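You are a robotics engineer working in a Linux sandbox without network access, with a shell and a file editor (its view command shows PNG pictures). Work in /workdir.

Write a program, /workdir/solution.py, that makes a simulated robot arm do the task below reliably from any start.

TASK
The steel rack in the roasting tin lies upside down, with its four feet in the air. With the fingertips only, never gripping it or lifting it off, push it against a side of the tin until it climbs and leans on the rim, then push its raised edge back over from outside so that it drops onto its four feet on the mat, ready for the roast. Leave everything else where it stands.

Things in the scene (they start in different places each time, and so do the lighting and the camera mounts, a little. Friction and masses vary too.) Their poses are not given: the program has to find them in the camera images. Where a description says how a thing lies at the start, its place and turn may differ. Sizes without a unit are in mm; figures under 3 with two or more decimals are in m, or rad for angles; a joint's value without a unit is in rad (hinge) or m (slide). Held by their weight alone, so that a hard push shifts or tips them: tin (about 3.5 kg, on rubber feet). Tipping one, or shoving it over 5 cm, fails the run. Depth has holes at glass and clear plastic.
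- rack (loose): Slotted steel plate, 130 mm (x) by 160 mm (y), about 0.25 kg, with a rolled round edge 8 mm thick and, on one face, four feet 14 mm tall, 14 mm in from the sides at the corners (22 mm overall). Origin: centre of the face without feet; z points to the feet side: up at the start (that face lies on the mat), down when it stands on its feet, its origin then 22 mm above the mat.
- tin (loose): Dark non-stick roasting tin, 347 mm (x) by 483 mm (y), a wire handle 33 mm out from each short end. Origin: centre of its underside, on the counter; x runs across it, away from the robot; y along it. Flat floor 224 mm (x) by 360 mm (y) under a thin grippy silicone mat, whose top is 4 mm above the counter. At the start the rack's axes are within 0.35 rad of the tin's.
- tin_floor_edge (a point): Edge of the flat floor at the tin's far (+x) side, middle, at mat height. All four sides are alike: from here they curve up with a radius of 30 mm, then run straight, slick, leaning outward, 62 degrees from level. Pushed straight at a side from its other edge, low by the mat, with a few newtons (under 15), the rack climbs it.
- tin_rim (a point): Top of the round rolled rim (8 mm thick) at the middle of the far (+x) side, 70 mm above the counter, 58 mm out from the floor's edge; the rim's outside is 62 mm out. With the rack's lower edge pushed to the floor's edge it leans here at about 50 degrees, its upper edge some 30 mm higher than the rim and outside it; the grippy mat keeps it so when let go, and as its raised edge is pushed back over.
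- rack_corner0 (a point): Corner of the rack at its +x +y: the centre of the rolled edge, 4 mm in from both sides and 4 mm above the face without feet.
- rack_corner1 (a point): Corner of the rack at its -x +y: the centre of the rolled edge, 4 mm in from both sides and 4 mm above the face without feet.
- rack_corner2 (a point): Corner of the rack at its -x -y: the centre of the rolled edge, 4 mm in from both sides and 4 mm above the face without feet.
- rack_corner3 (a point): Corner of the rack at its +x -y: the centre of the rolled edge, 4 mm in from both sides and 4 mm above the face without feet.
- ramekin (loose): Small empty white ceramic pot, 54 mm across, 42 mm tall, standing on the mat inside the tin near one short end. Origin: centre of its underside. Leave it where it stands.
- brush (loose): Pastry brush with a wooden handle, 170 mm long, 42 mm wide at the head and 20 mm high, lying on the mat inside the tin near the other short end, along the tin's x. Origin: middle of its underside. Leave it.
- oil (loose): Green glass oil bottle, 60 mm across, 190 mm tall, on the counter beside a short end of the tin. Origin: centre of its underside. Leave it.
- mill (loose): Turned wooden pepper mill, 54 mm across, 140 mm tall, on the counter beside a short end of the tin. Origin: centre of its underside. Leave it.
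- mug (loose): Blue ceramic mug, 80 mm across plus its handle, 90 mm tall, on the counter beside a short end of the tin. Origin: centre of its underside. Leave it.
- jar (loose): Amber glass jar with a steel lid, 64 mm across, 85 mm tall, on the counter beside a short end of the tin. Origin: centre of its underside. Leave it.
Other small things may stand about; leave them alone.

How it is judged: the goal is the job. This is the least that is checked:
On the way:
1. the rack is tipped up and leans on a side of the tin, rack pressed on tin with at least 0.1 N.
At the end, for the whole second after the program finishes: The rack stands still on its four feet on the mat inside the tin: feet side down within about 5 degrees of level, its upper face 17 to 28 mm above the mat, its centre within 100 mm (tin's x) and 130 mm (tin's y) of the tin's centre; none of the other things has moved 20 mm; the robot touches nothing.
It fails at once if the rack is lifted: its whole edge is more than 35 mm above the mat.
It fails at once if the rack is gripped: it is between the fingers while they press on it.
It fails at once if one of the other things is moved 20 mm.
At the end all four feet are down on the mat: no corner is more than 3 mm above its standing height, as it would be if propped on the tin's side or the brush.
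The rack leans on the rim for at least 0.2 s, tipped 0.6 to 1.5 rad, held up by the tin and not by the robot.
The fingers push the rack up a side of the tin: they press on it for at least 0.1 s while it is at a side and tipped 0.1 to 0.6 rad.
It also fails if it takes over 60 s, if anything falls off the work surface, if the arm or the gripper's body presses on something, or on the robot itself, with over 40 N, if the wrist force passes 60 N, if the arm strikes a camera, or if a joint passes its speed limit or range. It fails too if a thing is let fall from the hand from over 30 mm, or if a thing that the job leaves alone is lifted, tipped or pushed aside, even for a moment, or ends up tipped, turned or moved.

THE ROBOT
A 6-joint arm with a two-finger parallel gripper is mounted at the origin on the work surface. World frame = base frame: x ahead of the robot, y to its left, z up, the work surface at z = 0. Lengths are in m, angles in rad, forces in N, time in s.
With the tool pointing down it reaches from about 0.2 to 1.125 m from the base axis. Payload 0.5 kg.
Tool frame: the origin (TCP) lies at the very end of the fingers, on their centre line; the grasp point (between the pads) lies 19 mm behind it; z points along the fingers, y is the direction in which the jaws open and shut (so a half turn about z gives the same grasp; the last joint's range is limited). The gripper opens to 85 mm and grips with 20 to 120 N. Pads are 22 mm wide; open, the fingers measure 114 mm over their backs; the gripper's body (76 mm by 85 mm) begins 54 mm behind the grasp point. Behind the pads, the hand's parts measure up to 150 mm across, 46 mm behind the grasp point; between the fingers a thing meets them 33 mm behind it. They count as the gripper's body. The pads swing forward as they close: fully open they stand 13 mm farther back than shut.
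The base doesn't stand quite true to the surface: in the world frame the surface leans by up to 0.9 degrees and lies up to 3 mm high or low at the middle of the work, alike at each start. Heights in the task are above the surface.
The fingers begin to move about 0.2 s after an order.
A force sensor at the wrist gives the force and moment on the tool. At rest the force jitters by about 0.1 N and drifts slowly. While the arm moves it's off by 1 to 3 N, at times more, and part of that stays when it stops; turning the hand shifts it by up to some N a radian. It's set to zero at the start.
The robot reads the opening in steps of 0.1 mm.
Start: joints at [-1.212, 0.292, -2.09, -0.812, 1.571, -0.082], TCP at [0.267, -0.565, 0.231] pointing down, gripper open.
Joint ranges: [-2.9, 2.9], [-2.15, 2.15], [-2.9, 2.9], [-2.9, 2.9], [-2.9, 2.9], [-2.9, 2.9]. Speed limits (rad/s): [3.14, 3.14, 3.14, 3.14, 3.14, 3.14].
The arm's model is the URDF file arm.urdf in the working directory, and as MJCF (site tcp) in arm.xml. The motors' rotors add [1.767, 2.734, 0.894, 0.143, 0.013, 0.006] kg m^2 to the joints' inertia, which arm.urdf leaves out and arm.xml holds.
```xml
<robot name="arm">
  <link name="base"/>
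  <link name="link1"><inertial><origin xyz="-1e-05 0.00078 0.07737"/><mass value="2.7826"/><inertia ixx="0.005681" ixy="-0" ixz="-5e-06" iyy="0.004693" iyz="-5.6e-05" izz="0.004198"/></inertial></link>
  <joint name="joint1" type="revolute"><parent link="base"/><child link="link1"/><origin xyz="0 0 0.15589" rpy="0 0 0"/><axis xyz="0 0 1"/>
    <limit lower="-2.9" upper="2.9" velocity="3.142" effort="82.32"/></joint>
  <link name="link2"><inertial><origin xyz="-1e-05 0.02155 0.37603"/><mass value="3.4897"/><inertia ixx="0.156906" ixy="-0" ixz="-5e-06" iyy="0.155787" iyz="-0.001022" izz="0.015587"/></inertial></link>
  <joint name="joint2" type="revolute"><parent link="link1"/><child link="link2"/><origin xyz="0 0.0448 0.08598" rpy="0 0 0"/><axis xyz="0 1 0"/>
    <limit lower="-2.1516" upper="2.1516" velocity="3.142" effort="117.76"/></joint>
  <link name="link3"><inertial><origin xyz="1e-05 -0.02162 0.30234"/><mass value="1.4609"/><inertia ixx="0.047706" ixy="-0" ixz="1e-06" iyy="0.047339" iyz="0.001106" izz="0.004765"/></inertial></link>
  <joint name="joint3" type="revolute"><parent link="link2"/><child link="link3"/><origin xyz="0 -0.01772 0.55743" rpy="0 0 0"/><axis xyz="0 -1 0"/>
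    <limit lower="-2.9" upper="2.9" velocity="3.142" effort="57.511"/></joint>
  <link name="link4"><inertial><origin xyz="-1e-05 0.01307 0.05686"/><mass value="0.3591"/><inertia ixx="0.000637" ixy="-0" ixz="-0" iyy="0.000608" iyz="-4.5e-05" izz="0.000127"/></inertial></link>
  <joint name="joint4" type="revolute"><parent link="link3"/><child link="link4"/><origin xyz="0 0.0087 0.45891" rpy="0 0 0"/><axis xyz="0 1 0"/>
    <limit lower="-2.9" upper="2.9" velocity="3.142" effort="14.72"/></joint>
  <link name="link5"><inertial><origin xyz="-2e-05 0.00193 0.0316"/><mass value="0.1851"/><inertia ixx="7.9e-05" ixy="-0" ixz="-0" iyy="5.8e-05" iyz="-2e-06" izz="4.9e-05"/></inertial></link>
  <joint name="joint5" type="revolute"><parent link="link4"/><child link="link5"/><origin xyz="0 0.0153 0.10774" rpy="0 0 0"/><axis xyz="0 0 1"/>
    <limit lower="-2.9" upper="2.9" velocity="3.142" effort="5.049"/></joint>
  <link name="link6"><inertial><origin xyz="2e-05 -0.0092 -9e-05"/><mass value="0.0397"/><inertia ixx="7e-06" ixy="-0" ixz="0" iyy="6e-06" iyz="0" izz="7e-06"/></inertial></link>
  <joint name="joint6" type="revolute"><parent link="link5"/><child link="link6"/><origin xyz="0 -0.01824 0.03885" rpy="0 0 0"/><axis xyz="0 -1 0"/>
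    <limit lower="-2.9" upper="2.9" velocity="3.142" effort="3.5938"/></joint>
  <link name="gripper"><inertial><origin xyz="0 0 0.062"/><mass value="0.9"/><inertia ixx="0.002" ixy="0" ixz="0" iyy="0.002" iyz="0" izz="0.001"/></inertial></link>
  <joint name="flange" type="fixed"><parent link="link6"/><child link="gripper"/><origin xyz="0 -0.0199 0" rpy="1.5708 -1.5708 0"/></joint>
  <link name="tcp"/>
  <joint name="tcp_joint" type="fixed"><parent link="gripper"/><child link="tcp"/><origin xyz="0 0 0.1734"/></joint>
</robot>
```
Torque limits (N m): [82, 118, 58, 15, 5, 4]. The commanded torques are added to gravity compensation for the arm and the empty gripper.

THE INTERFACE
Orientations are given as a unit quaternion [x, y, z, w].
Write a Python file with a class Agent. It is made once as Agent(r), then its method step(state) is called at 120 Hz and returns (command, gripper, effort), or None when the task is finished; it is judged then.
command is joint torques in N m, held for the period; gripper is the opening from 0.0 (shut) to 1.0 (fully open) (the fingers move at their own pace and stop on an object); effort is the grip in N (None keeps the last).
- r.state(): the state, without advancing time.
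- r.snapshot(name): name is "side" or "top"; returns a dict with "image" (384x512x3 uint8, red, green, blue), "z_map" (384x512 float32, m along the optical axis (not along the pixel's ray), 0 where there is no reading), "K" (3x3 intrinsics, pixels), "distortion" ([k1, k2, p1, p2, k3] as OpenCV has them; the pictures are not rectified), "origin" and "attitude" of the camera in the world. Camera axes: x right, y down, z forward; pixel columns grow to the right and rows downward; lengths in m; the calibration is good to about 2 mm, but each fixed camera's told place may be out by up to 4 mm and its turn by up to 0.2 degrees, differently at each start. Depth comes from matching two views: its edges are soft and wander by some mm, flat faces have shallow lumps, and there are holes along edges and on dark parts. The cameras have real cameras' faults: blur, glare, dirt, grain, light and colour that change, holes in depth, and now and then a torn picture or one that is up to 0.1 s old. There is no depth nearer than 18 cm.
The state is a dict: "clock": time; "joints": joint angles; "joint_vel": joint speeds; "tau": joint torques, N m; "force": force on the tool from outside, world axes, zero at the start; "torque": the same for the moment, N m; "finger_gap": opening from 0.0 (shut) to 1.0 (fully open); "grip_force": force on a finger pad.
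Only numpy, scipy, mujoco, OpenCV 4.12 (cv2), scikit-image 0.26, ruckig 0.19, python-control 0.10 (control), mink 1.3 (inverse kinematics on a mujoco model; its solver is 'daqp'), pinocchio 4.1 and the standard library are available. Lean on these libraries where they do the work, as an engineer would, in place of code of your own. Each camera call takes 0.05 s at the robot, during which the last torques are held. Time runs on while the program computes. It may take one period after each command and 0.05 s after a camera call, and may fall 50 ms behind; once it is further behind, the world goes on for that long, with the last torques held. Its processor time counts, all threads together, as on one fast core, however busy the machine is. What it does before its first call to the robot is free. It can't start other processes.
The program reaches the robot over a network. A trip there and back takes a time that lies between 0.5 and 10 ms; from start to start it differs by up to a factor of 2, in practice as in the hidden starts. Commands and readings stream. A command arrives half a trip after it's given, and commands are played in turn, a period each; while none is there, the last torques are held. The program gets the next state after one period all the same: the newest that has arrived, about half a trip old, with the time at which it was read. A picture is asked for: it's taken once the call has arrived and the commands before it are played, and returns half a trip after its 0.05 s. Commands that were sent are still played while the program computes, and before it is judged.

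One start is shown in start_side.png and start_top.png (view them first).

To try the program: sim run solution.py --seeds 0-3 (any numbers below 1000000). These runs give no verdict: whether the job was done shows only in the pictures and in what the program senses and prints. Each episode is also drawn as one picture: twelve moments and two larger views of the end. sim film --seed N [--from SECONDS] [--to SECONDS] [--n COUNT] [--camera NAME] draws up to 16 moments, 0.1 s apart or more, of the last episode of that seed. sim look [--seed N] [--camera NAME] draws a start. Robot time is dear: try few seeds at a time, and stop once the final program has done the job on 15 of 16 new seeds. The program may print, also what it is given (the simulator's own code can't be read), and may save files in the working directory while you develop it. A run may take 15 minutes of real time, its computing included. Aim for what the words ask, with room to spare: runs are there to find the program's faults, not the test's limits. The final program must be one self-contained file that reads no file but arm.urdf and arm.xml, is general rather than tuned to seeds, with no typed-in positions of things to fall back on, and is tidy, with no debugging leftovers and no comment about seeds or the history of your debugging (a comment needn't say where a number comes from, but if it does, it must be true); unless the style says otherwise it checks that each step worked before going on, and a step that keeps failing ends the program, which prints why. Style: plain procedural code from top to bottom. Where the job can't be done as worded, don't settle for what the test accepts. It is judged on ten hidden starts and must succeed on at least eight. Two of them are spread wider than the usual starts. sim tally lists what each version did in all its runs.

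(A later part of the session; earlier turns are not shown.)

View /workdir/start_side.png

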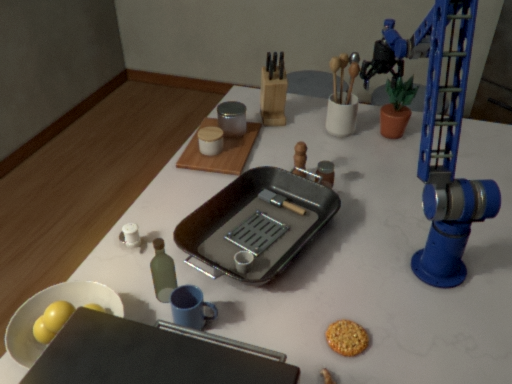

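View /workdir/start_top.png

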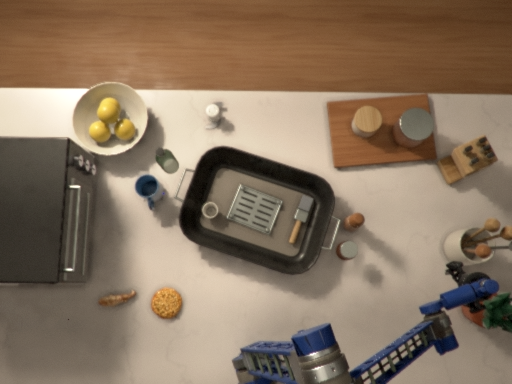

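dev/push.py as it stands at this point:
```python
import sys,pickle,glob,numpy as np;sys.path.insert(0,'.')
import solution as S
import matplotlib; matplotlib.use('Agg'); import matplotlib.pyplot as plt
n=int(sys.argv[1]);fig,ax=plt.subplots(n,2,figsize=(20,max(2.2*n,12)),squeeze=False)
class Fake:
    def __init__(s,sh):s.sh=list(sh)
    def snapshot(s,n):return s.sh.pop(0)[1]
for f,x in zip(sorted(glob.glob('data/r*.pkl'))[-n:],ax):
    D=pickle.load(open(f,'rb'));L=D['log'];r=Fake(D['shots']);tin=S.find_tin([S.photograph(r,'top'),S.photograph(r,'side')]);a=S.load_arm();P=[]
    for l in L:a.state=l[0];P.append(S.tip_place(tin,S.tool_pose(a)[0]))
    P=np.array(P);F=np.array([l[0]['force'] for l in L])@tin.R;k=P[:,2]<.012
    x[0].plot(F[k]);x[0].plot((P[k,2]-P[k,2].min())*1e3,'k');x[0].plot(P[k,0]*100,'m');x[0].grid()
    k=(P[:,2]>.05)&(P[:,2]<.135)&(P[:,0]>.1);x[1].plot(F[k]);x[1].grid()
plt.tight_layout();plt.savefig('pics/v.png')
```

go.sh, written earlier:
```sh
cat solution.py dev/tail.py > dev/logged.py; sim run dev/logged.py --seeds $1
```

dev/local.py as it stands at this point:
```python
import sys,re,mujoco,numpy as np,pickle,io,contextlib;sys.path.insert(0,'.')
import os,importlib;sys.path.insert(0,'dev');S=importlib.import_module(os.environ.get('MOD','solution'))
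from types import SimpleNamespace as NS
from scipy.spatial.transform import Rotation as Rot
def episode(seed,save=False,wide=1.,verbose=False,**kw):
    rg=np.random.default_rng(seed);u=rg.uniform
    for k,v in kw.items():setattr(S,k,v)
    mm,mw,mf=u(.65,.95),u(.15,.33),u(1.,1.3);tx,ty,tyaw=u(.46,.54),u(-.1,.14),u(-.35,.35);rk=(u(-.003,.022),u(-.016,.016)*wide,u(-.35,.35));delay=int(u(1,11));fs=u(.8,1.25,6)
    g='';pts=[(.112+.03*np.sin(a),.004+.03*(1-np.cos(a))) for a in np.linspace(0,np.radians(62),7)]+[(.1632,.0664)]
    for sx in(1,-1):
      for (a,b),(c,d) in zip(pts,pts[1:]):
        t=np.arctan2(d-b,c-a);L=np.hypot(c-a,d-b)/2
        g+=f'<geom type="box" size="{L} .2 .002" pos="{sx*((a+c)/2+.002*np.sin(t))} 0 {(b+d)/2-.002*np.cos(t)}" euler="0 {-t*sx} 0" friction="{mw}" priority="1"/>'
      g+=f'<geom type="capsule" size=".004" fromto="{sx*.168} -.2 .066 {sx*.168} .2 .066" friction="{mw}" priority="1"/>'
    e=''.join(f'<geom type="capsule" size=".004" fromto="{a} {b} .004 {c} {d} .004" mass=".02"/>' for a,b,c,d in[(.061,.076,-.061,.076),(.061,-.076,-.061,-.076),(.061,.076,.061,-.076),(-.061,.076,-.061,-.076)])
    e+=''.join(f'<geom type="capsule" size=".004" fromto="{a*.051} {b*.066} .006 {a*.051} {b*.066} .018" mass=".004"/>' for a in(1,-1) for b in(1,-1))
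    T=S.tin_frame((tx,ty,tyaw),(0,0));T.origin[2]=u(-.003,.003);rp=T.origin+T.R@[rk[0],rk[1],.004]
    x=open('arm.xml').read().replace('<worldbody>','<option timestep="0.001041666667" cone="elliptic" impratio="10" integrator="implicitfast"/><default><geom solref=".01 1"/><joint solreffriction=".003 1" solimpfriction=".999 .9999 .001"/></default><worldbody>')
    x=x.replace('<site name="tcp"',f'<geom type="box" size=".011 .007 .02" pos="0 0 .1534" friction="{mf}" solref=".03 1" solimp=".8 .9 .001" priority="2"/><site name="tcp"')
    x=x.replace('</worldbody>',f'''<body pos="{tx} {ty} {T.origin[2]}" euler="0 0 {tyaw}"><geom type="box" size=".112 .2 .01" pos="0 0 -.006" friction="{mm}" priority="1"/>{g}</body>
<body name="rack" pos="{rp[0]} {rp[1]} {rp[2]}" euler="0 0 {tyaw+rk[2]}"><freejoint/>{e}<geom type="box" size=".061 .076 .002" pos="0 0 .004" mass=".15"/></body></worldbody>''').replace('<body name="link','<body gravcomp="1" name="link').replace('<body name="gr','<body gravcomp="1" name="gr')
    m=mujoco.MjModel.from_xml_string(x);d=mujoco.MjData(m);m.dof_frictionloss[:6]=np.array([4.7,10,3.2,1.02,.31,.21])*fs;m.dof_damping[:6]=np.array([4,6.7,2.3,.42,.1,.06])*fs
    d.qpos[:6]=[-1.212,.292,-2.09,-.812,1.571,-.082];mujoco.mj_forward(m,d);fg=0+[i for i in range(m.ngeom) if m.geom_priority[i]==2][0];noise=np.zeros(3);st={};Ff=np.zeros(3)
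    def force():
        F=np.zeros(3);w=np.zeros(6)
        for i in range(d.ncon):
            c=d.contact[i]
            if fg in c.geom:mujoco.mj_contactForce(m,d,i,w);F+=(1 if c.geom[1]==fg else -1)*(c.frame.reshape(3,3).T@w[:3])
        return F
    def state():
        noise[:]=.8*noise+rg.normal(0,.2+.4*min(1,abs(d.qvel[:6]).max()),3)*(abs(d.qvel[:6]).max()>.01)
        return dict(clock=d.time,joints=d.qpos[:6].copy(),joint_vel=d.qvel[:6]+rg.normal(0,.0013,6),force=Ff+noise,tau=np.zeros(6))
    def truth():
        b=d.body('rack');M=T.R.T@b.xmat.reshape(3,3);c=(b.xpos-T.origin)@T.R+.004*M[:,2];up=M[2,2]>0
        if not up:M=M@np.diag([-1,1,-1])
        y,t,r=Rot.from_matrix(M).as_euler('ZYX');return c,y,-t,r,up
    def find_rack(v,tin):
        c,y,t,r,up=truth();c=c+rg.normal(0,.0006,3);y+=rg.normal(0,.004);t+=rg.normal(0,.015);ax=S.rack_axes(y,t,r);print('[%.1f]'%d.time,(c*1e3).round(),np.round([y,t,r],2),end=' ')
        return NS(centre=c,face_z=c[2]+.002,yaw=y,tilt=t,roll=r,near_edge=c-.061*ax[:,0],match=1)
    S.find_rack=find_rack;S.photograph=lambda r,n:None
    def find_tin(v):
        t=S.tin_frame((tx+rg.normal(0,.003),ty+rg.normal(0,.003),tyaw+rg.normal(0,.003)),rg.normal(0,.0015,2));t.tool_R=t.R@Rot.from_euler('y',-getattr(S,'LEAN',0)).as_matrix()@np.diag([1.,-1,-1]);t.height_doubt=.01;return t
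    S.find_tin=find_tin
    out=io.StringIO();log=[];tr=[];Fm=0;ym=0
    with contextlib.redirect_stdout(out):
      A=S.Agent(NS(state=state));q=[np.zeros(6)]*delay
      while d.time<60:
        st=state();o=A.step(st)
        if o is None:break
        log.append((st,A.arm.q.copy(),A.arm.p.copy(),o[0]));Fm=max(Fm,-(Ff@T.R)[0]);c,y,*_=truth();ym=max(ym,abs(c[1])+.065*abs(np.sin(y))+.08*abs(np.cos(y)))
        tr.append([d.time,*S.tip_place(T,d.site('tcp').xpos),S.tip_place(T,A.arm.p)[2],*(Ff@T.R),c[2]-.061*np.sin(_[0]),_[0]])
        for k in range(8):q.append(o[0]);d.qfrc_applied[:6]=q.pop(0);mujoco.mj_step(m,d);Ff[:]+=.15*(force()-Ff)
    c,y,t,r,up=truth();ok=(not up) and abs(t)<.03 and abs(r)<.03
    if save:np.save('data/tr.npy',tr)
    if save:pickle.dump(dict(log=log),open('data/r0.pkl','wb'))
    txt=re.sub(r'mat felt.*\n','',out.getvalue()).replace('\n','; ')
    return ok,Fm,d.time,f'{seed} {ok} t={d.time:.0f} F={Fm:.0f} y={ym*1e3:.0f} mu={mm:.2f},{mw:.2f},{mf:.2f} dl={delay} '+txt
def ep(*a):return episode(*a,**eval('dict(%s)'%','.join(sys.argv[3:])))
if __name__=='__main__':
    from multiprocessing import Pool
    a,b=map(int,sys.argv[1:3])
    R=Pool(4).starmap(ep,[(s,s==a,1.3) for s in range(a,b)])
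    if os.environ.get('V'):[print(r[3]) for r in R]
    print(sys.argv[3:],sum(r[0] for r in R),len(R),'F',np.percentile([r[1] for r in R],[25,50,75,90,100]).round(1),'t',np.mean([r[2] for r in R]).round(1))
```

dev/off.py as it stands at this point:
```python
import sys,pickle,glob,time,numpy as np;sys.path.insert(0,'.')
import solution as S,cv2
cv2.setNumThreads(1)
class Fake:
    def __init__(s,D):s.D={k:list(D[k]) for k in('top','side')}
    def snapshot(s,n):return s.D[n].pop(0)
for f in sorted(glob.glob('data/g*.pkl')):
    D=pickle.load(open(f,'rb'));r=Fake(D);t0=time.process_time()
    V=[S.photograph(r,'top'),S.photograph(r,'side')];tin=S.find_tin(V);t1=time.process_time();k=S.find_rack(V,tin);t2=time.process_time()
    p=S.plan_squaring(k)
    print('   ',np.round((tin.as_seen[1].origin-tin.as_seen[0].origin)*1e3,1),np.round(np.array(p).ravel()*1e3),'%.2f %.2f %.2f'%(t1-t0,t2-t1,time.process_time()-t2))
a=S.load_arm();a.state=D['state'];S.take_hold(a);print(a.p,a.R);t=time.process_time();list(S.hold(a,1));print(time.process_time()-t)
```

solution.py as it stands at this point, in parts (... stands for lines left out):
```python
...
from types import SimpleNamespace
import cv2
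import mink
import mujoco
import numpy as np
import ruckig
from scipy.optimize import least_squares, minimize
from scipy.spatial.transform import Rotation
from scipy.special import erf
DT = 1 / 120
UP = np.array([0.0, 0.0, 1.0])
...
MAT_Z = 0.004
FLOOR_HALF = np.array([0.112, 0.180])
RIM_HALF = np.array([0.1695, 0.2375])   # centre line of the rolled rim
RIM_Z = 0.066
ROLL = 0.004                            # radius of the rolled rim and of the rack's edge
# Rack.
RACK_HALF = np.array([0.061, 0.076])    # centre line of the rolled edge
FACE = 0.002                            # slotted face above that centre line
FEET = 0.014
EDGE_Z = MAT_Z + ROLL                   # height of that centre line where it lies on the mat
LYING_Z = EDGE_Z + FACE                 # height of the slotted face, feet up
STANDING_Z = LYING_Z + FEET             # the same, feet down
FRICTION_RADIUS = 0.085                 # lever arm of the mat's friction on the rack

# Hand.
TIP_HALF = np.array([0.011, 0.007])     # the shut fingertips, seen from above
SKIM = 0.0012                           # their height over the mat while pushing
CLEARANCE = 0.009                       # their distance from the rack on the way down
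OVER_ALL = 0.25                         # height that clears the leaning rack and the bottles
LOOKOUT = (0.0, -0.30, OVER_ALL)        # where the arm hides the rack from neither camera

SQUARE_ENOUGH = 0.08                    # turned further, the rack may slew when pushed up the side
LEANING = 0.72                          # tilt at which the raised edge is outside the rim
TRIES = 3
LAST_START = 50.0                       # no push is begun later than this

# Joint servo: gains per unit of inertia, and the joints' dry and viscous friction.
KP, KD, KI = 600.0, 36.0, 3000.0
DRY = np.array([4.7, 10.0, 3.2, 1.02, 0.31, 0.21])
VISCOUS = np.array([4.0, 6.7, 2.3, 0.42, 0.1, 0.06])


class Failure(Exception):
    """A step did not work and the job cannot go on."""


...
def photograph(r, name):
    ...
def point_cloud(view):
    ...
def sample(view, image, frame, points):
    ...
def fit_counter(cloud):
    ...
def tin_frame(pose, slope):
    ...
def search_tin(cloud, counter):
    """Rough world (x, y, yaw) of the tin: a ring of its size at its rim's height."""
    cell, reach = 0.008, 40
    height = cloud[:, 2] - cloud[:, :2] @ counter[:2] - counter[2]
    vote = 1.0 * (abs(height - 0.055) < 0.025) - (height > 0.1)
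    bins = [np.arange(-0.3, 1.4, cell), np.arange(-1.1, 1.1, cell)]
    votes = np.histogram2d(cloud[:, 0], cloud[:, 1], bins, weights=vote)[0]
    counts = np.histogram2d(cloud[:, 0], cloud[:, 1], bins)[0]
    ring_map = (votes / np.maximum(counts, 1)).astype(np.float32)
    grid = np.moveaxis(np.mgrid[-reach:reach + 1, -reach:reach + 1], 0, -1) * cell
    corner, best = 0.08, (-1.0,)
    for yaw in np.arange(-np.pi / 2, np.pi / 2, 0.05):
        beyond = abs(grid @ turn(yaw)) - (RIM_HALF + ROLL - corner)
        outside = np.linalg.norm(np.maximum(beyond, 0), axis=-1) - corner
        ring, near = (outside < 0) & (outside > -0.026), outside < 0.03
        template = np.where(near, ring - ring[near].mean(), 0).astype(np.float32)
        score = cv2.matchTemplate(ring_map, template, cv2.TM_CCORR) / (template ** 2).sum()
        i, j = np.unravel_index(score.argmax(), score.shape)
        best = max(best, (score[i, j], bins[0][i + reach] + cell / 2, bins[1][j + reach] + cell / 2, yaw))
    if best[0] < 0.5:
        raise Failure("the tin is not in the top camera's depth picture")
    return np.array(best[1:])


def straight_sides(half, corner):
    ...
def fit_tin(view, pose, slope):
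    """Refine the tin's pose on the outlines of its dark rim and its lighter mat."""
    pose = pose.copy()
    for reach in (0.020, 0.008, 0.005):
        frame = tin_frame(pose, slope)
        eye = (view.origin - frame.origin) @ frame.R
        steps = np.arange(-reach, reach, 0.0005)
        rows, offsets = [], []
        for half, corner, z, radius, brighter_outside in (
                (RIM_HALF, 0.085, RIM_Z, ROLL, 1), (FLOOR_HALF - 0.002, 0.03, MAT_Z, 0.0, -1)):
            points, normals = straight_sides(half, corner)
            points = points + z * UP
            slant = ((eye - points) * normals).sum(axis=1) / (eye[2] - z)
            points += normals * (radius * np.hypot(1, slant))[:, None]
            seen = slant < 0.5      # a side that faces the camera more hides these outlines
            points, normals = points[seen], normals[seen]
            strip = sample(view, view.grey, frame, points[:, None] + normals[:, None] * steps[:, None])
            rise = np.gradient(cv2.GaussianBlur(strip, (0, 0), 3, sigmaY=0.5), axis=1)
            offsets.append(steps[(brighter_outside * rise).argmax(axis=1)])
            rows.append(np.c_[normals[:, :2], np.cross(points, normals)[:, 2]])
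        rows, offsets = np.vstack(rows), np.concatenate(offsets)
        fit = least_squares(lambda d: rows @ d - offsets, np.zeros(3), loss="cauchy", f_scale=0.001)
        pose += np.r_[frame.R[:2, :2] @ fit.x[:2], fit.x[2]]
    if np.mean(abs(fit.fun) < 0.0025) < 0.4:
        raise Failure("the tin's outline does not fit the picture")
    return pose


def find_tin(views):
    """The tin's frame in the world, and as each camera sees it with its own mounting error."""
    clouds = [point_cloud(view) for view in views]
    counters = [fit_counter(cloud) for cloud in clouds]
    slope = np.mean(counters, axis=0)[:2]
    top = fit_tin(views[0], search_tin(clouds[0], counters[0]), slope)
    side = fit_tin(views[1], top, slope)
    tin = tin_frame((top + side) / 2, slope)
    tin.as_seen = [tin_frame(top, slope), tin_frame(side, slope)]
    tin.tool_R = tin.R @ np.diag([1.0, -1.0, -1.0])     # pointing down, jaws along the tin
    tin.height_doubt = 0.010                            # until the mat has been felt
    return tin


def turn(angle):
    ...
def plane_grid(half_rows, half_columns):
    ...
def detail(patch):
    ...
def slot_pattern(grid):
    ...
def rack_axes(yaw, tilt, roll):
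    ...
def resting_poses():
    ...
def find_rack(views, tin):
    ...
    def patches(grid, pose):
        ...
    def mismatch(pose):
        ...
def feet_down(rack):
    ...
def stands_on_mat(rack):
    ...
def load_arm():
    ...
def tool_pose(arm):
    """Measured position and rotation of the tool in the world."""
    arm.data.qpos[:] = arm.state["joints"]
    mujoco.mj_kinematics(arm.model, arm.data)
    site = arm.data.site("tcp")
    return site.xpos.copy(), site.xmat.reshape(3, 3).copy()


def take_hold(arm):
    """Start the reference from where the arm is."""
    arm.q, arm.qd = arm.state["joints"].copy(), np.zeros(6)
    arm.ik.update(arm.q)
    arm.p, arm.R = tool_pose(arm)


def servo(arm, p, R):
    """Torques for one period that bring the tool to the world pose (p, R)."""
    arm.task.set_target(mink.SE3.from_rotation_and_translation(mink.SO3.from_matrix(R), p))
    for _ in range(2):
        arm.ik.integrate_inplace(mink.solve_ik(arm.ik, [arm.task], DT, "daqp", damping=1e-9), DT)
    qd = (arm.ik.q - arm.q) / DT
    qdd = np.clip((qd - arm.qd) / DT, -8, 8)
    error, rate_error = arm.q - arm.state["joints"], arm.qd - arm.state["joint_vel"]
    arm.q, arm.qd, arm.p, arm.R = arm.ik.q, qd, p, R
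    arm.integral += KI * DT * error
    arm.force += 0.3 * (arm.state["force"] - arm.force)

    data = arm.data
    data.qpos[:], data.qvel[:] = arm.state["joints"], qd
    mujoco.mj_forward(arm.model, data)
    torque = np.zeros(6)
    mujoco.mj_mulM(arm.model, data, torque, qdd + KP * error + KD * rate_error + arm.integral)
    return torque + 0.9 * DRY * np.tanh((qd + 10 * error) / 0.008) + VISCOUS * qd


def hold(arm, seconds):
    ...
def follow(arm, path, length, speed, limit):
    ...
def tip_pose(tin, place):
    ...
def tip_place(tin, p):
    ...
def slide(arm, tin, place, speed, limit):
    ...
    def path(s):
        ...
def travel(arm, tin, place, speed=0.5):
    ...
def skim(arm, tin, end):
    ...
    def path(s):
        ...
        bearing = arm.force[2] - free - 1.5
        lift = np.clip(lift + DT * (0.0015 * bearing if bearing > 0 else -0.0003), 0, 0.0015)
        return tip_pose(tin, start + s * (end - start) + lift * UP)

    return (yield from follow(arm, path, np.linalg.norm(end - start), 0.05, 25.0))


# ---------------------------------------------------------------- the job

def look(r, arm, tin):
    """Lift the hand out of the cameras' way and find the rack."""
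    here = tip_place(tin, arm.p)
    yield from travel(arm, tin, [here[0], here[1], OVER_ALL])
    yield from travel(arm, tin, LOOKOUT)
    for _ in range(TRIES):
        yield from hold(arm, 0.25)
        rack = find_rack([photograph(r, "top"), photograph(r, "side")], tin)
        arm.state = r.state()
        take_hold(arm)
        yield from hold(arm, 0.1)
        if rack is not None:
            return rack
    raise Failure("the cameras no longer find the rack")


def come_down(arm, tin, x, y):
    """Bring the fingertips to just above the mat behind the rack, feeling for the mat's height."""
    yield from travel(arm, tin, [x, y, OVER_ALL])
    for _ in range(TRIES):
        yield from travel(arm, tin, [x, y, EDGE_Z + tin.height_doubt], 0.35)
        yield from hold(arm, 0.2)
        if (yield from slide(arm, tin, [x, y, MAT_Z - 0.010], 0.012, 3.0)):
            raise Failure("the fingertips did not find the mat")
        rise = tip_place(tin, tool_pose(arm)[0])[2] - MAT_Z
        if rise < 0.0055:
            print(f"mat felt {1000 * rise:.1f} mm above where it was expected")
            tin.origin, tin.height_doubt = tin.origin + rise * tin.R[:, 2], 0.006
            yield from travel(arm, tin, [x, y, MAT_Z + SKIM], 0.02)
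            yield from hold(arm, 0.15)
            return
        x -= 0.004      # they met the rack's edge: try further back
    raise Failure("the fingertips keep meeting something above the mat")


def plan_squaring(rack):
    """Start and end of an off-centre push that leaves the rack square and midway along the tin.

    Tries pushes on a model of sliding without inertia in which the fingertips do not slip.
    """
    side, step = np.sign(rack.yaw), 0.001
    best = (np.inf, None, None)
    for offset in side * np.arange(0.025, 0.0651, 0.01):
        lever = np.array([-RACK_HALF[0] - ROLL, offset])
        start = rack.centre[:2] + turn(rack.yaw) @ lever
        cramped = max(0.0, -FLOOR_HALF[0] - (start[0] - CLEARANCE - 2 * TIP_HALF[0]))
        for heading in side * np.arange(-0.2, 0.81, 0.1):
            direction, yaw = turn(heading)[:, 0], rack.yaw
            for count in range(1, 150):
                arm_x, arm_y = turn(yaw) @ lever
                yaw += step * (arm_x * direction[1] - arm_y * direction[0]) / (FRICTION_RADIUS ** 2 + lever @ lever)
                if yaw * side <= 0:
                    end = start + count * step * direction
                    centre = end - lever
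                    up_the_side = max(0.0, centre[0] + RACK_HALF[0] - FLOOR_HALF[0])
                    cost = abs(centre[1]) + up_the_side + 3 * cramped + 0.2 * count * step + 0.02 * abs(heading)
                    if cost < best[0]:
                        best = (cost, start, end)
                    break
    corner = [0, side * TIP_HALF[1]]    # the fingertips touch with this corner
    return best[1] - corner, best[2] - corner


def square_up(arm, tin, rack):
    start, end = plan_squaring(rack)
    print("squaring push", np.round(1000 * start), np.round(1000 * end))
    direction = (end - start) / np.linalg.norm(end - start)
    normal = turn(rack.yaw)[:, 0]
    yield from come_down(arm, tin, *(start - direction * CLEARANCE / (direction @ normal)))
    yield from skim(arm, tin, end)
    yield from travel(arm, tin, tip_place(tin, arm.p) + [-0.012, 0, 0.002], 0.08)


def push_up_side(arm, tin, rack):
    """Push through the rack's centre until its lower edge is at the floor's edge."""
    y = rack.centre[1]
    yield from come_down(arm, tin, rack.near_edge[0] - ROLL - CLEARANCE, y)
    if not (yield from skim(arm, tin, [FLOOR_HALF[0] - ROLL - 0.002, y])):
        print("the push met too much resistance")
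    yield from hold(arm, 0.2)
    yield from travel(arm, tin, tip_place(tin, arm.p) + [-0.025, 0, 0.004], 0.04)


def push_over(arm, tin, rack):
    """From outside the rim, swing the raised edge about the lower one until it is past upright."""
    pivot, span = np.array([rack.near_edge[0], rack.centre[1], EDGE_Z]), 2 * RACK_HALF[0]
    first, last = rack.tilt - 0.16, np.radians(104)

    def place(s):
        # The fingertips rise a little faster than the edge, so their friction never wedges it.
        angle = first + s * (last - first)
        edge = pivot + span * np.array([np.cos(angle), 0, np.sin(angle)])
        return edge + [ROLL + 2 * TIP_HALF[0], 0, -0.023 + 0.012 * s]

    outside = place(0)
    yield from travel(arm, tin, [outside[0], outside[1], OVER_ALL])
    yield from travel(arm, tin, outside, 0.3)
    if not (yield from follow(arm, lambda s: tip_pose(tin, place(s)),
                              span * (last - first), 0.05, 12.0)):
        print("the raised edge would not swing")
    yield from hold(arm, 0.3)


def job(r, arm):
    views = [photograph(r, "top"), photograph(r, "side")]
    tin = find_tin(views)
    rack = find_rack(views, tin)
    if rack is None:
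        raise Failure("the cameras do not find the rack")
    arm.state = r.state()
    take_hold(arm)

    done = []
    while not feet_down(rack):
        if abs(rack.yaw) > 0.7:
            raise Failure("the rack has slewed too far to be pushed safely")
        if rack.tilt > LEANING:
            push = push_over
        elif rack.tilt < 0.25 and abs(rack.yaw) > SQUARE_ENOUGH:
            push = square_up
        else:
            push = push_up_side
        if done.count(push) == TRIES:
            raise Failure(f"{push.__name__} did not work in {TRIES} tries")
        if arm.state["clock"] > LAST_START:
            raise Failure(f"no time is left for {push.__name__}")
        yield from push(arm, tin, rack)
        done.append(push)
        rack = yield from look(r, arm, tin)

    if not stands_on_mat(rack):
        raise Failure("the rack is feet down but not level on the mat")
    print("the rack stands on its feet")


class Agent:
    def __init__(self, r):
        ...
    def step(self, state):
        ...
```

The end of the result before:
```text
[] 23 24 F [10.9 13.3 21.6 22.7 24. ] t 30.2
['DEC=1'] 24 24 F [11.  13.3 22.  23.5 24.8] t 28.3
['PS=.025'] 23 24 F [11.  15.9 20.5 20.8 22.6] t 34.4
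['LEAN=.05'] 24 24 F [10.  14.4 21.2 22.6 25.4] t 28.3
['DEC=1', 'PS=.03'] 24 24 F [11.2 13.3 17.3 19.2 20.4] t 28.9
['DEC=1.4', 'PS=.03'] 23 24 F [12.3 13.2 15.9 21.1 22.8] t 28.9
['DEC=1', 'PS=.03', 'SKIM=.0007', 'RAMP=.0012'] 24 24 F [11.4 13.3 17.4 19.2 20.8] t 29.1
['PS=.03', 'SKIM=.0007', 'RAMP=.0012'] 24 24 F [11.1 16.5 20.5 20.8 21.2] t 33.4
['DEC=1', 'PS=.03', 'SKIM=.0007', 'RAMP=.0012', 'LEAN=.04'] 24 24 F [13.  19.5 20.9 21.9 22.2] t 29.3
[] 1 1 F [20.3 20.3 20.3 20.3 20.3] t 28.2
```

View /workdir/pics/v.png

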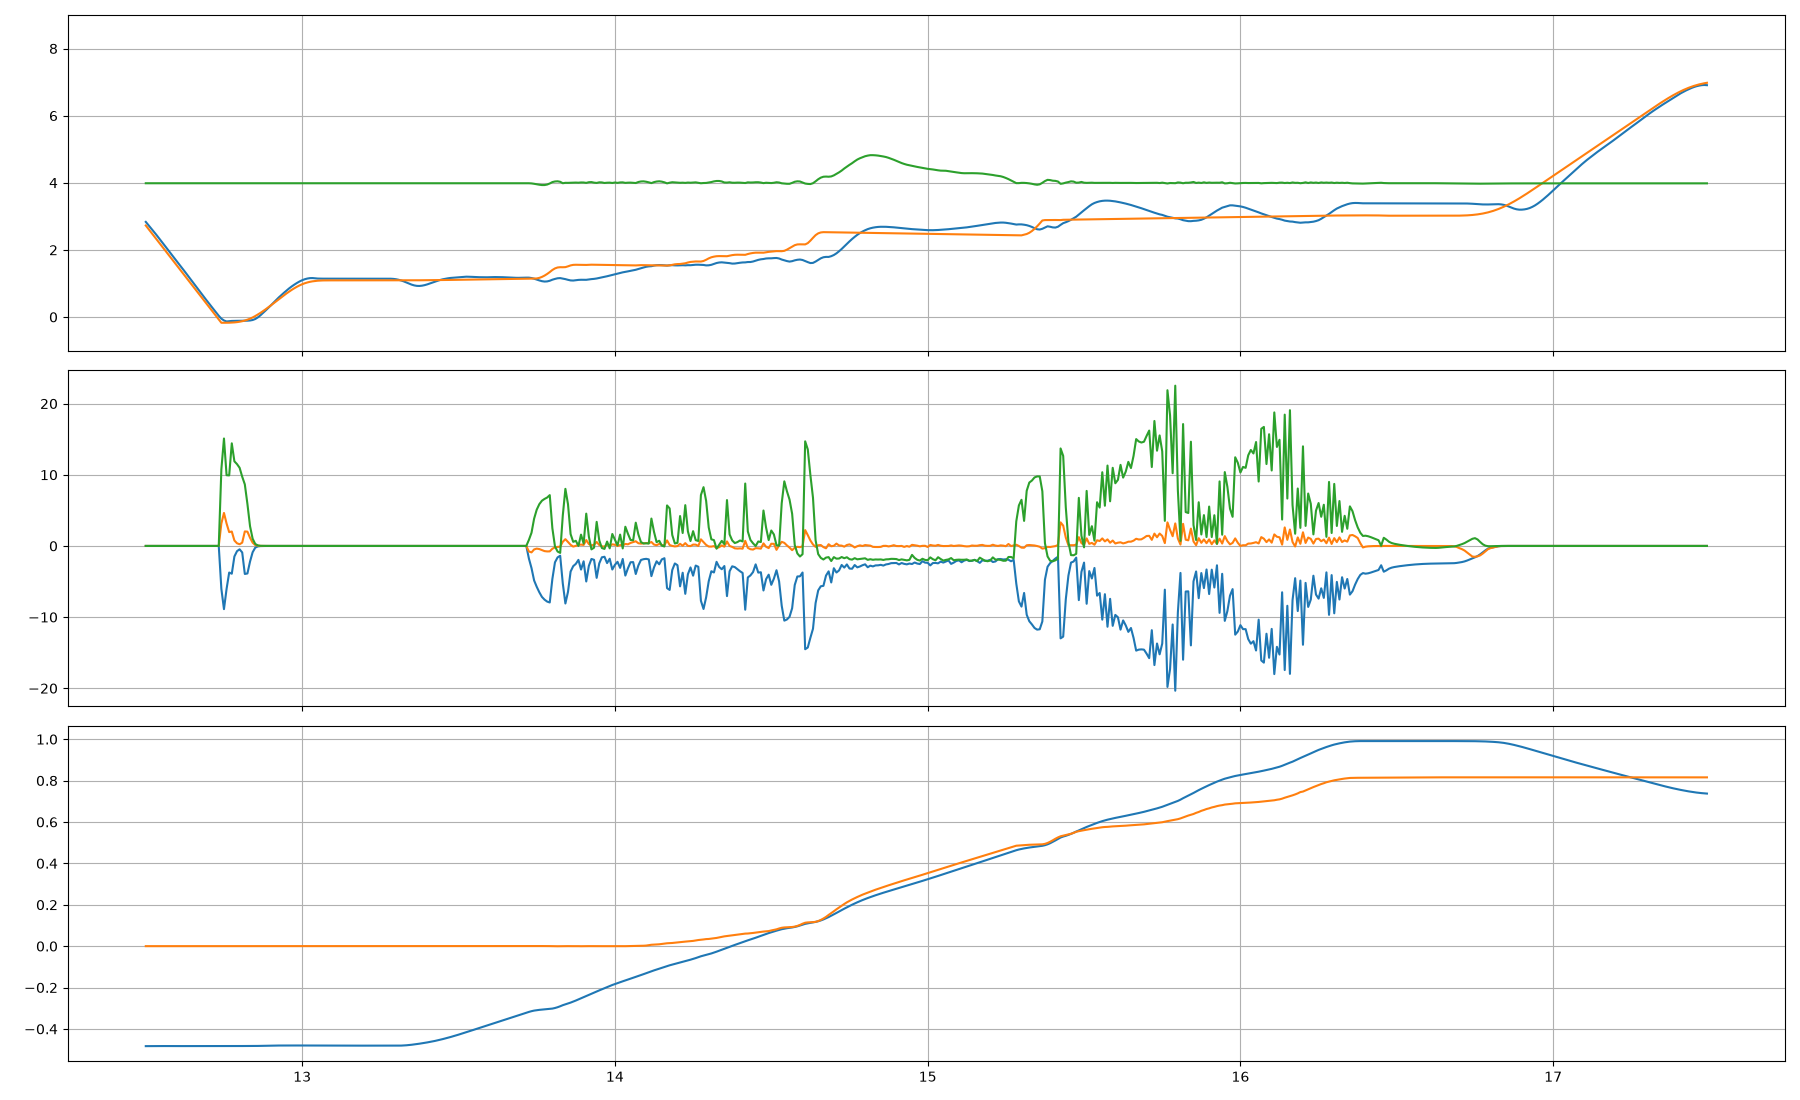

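```bash
cd /workdir; export OMP_NUM_THREADS=1; python - <<'E'
def rep(a,b):
    global s
    assert s.count(a)==1,a
    s=s.replace(a,b)
s=open('dev/exp.py').read()
a=s.index("def skim(");b=s.index('# ---------------------------------------------------------------- the job')
s=s[:a]+'''def stroke(arm, tin, end):
    start = tip_place(tin, arm.p)
    free, lift = arm.force[2], 0.0

    def path(s):
        nonlocal lift
        bearing = arm.force[2] - free - TH
        lift = min(lift + DT * GL * max(bearing, 0), LM)
        return tip_pose(tin, start + s * (end - start) + lift * UP)

    return (yield from follow(arm, path, np.linalg.norm(end - start), PS, FL))


def skim(arm, tin, end):
    for _ in range(8):
        if (yield from stroke(arm, tin, np.array([*end, MAT_Z + SKIM + RAMP]))):
            return True
        print('reseat')
        x, y, z = tip_place(tin, tool_pose(arm)[0])
        yield from travel(arm, tin, [x - 0.004, y, z], 0.06)
        yield from travel(arm, tin, [x - 0.004, y, MAT_Z + SKIM], 0.03)
    return False


'''+s[b:]
rep("VISCOUS = np","DEC,PS,FL,SKIM,RAMP=1,.03,18,.0008,.001\nVISCOUS = np")
open('dev/exp.py','w').write(s)
s=open('dev/local.py').read()
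rep("u(.15,.33)","u(.25,.42)")
rep("'t',np.mean","'reseat',sum(r[3].count('reseat') for r in R),'t',np.mean")
open('dev/local.py','w').write(s)
E
export MOD=exp; for o in "" "DEC=0" "DEC=1.3" "PS=.02" "GL=.0005" "GL=.004" "TH=3" "LM=.0025" "RAMP=0 LM=.0025" "RAMP=.002 LM=.001" "FL=15"; do python dev/local.py 0 24 $o; done
```

```text
[] 24 24 F [11.6 13.3 15.9 18.2 19.5] reseat 5 t 29.0
['DEC=0'] 24 24 F [11.5 15.2 16.4 17.2 18.9] reseat 41 t 30.7
['DEC=1.3'] 24 24 F [12.1 13.6 15.5 16.8 17.2] reseat 6 t 29.1
['PS=.02'] 24 24 F [11.3 13.  14.4 15.6 16.6] reseat 0 t 32.0
['GL=.0005'] 24 24 F [11.4 13.2 16.3 17.2 18.5] reseat 3 t 28.9
['GL=.004'] 24 24 F [11.5 13.3 16.7 18.2 19.6] reseat 9 t 29.2
['TH=3'] 24 24 F [11.5 13.2 15.9 17.1 18.3] reseat 3 t 28.9
['LM=.0025'] 24 24 F [14.5 15.8 19.3 20.6 22.2] reseat 29 t 30.1
['RAMP=0', 'LM=.0025'] 24 24 F [11.9 13.3 15.9 17.1 18. ] reseat 11 t 29.3
['RAMP=.002', 'LM=.001'] 24 24 F [11.7 14.  15.9 17.2 18.2] reseat 11 t 29.3
['FL=15'] 24 24 F [11.6 13.1 15.7 17.  18.5] reseat 17 t 29.5
```

```bash
cd /workdir; export OMP_NUM_THREADS=1; python - <<'E'
def rep(a,b):
    global s
    assert s.count(a)==1,a
    s=s.replace(a,b)
s=open('solution.py').read()
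rep("    return torque + 0.9","""
    # A level load on the fingertips would also make them dip; an upward force cancels that.
    jacobian, mobility = np.zeros((3, 6)), np.zeros((3, 6))
    mujoco.mj_jacSite(arm.model, data, jacobian, None, data.site("tcp").id)
    mujoco.mj_solveM(arm.model, data, mobility, jacobian)
    rise_per_newton = jacobian @ mobility[2]
    torque -= jacobian[2] * (rise_per_newton[:2] @ arm.state["force"][:2]) / rise_per_newton[2]

    return torque + 0.9""")
a=s.index("def skim(");b=s.index('# ---------------------------------------------------------------- the job')
s=s[:a]+'''def stroke(arm, tin, end):
    """Push along the mat to `end` (x, y); returns False if the rack resists too much.

    Pads that bear down on the rack wedge it on the grippy mat, so they rise a little
    on the way and give way upward.
    """
    start, end = tip_place(tin, arm.p), np.array([*end, MAT_Z + SKIM + 0.001])
    free, lift = arm.force[2], 0.0

    def path(s):
        nonlocal lift
        bearing = max(arm.force[2] - free - 2.5, 0.0)
        lift = min(lift + 0.001 * bearing * DT, 0.0015)
        return tip_pose(tin, start + s * (end - start) + lift * UP)

    return (yield from follow(arm, path, np.linalg.norm(end - start), PUSH_SPEED, PUSH_LIMIT))


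def push_to(arm, tin, end):
    """Push to `end` (x, y); if the rack wedges, let it go, come down again and carry on."""
    for _ in range(2 * TRIES):
        if (yield from stroke(arm, tin, end)):
            return
        print("the rack wedged: easing off")
        x, y, z = tip_place(tin, tool_pose(arm)[0])
        yield from travel(arm, tin, [x - 0.004, y, z], 0.06)
        yield from travel(arm, tin, [x - 0.004, y, MAT_Z + SKIM], 0.03)


'''+s[b:]
rep("yield from skim(arm, tin, end)","yield from push_to(arm, tin, end)")
rep('''    if not (yield from skim(arm, tin, [FLOOR_HALF[0] - ROLL - 0.002, y])):
        print("the push met too much resistance")
''','''    yield from push_to(arm, tin, [FLOOR_HALF[0] - ROLL - 0.002, y])
''')
rep("FRICTION_RADIUS = 0.085","FRICTION_RADIUS = 0.068")
rep("SKIM = 0.0012 ","SKIM = 0.0008 ")
rep("# their height over the mat while pushing","# their height over the mat as a push begins")
rep("OVER_ALL = 0.25 ","PUSH_SPEED = 0.025\nPUSH_LIMIT = 18.0                       # well under the force that would shift the tin\nOVER_ALL = 0.25 ")
rep("LAST_START = 50.0","LAST_START = 51.0")
rep("range(1, 150)","range(1, 200)")
rep("MAT_Z - 0.010], 0.012","MAT_Z - 0.010], 0.010")
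rep("rack.tilt - 0.16","rack.tilt - 0.14")
rep('''    print("squaring push", np.round(1000 * start), np.round(1000 * end))
''','')
rep('''            print(f"mat felt {1000 * rise:.1f} mm above where it was expected")
''','')
rep('''def square_up(arm, tin, rack):
''','''def square_up(arm, tin, rack):
    """Turn the rack parallel to the tin's side with one off-centre push."""
''')
rep('''        yield from hold(arm, 0.25)
''','''        yield from hold(arm, 0.25)
        yield np.zeros(6)       # gravity compensation and friction hold the arm meanwhile
''')
rep('''        arm.state = r.state()
        take_hold(arm)
''','''        take_hold(arm, r.state())
''')
rep('''def take_hold(arm):
    """Start the reference from where the arm is."""
    arm.q, arm.qd = arm.state["joints"].copy(), np.zeros(6)
''','''def take_hold(arm, state):
    """Start the servo afresh from where the arm is."""
    arm.state, arm.q, arm.qd, arm.integral = state, state["joints"].copy(), np.zeros(6), np.zeros(6)
''')
a=s.index("def job(");b=s.index("    done = []")
s=s[:a]+'''def job(r, arm):
    tin, rack = survey(r)
    take_hold(arm, r.state())

    # What the cameras show after each push decides the next, so one that fell short is repeated.
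'''+s[b:]
rep("def look(",'''def survey(r):
    """Find the tin and the rack before the arm moves."""
    for _ in range(TRIES):
        views = [photograph(r, "top"), photograph(r, "side")]
        tin = find_tin(views)
        rack = find_rack(views, tin) if tin else None
        if rack:
            return tin, rack
    raise Failure("the cameras do not find the " + ("rack" if tin else "tin"))


def look(''')
rep('''    if best[0] < 0.5:
        raise Failure("the tin is not in the top camera's depth picture")
    return np.array(best[1:])
''','''    return np.array(best[1:])
''')
rep('''    if np.mean(abs(fit.fun) < 0.0025) < 0.4:
        raise Failure("the tin's outline does not fit the picture")
    return pose
''','''    return pose, np.mean(abs(fit.fun) < 0.0025)
''')
rep('''    """Refine the tin's pose on the outlines of its dark rim and its lighter mat."""''','''    """Refine the tin's pose on the outlines of its rim and mat; also returns the share that fits."""''')
rep('''    top = fit_tin(views[0], search_tin(clouds[0], counters[0]), slope)
    side = fit_tin(views[1], top, slope)
''','''    top, top_share = fit_tin(views[0], search_tin(clouds[0], counters[0]), slope)
    side, side_share = fit_tin(views[1], top, slope)
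    if min(top_share, side_share) < 0.5:
        return None
''')
rep('''    """The tin's frame in the world, and as each camera sees it with its own mounting error."""''','''    """The tin's frame in the world, or None; `as_seen` keeps each camera's own mounting error."""''')
open('solution.py','w').write(s)
s=open('dev/local.py').read().replace("count('reseat')","count('wedged')");open('dev/local.py','w').write(s)
s=open('dev/off.py').read()
rep("p=S.plan_squaring(k)","p=S.plan_squaring(k);P=[np.r_[f.origin[:2],np.arctan2(f.R[1,0],f.R[0,0])] for f in tin.as_seen];print('    share',[S.fit_tin(v,q,-tin.R[:2,2])[1].round(2) for v,q in zip(V,P)],end='')")
rep("a.state=D['state'];S.take_hold(a)","S.take_hold(a,D['state'])")
open('dev/off.py','w').write(s)
E
python dev/off.py | grep share; python dev/local.py 0 32; bash dev/go.sh 4; bash dev/go.sh 0-1;  bash dev/go.sh 9; bash dev/go.sh 11; python dev/push.py 5
```

View /workdir/pics/v.png

```text
    share [np.float64(1.0), np.float64(0.97)]    [-6.8  4.3  0. ] [-58.  60. -27.  60.] 0.32 1.23 0.05
    share [np.float64(1.0), np.float64(0.98)]    [ 6.1 -8.1  0. ] [-64. -57. -53. -57.] 0.28 1.11 0.04
    share [np.float64(1.0), np.float64(0.92)]    [-1.   3.5  0. ] [-61.  -2. -24. -28.] 0.28 1.19 0.06
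    share [np.float64(0.98), np.float64(0.96)]    [ 0.4 -4.7  0. ] [-72. -26. -35. -38.] 0.29 1.28 0.06
    share [np.float64(0.97), np.float64(0.96)]    [-1.7 -1.9  0. ] [-66.  -1. -34. -18.] 0.30 1.20 0.06
    share [np.float64(1.0), np.float64(0.96)]    [1.5 2.  0. ] [-78. -33. -30. -47.] 0.27 1.15 0.07
    share [np.float64(0.99), np.float64(0.99)]    [-1.6  3.3  0. ] [-72.  55. -32.  59.] 0.33 1.17 0.05
    share [np.float64(1.0), np.float64(1.0)]    [1.8 0.7 0. ] [-47.  -7. -23. -15.] 0.28 1.21 0.04
    share [np.float64(0.98), np.float64(0.99)]    [-1.3 -3.4  0. ] [-75. -53. -35. -57.] 0.28 1.30 0.05
    share [np.float64(1.0), np.float64(0.99)]    [-4.6 10.4  0. ] [-59.  55. -43.  55.] 0.29 1.19 0.04
    share [np.float64(0.98), np.float64(0.99)]    [-2.3  8.3  0. ] [-60.  -7. -33.  15.] 0.29 1.16 0.06
    share [np.float64(0.98), np.float64(0.86)]    [ 9.2 -0.   0. ] [-68.  10. -35. -13.] 0.28 1.18 0.06
[] 32 32 F [11.6 13.  15.  16.1 17.8] reseat 3 t 30.0
seed 4: ran (54.18 s, 3.63 s of it while the program computed)
  peaks (forces smoothed over 0.04 s; joint_speed as a share of its limit): {'wrist_N': 21.53, 'joint_speed': 0.61}
  printed:
    rack: centre [2.6 5.1 7.8] mm, yaw -0.181, tilt -0.017, roll 0.015, match 0.96
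    rack: centre [28.4  0.6  7.8] mm, yaw -0.012, tilt -0.021, roll 0.021, match 0.96
    the rack wedged: easing off
    the rack wedged: easing off
    the rack wedged: easing off
    the rack wedged: easing off
    the rack wedged: easing off
    the rack wedged: easing off
    rack: centre [76.2  1.4 15.1] mm, yaw 0.003, tilt 0.100, roll 0.024, match 0.96
    the rack wedged: easing off
    rack: centre [147.    1.8  52.8] mm, yaw -0.004, tilt 0.862, roll 0.009, match 0.88
    rack: centre [30.6  1.7 21. ] mm, yaw 0.012, tilt -0.013, roll 0.007, match 0.98
    the rack stands on its feet
    end at 52.8
seed 4 drawn, picture: /workdir/pics/film_20_4.png
1 run
seed 0: ran (37.53 s, 2.92 s of it while the program computed)
  peaks (forces smoothed over 0.04 s; joint_speed as a share of its limit): {'wrist_N': 9.09, 'joint_speed': 0.52}
  printed:
    rack: centre [15.6 12.   8.4] mm, yaw 0.139, tilt -0.020, roll 0.008, match 0.93
    rack: centre [36.8  3.5  8.2] mm, yaw 0.006, tilt -0.014, roll 0.014, match 0.93
    rack: centre [148.3   2.1  52.9] mm, yaw 0.006, tilt 0.857, roll -0.000, match 0.82
    rack: centre [31.1  3.2 22.1] mm, yaw 0.010, tilt -0.013, roll 0.004, match 0.96
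    the rack stands on its feet
    end at 36.1
seed 1: ran (28.62 s, 2.27 s of it while the program computed)
  peaks (forces smoothed over 0.04 s; joint_speed as a share of its limit): {'wrist_N': 12.3, 'joint_speed': 0.4}
  printed:
    rack: centre [ 4.6 -2.6  7.4] mm, yaw -0.051, tilt -0.018, roll 0.024, match 0.95
    rack: centre [147.4  -0.2  51.8] mm, yaw -0.054, tilt 0.854, roll 0.094, match 0.85
    rack: centre [28.8  1.  21.5] mm, yaw 0.005, tilt -0.008, roll 0.004, match 0.98
    the rack stands on its feet
    end at 27.2
seed 0 drawn, picture: /workdir/pics/film_22_0.png
seed 1 drawn, picture: /workdir/pics/film_22_1.png
2 run
seed 9: ran (28.15 s, 2.3 s of it while the program computed)
  peaks (forces smoothed over 0.04 s; joint_speed as a share of its limit): {'wrist_N': 4.96, 'joint_speed': 0.47}
  printed:
    rack: centre [11.   2.4  8.5] mm, yaw 0.075, tilt -0.003, roll 0.006, match 0.96
    rack: centre [150.   -3.3  56.7] mm, yaw -0.113, tilt 0.916, roll 0.168, match 0.83
    rack: centre [35.  -2.5 22.3] mm, yaw 0.005, tilt -0.016, roll 0.007, match 0.97
    the rack stands on its feet
    end at 26.8
seed 9 drawn, picture: /workdir/pics/film_23_9.png
1 run
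seed 11: ran (37.47 s, 2.71 s of it while the program computed)
  peaks (forces smoothed over 0.04 s; joint_speed as a share of its limit): {'wrist_N': 9.47, 'joint_speed': 0.61}
  printed:
    rack: centre [ 0.9 13.   8.7] mm, yaw -0.218, tilt -0.003, roll 0.008, match 0.96
    rack: centre [28.9  5.6  8.8] mm, yaw 0.001, tilt -0.003, roll 0.010, match 0.96
    rack: centre [148.4   5.4  54.9] mm, yaw -0.001, tilt 0.865, roll 0.005, match 0.94
    rack: centre [31.4  5.6 22.5] mm, yaw 0.013, tilt -0.001, roll 0.005, match 0.98
    the rack stands on its feet
    end at 36.0
seed 11 drawn, picture: /workdir/pics/film_24_11.png
1 run
```

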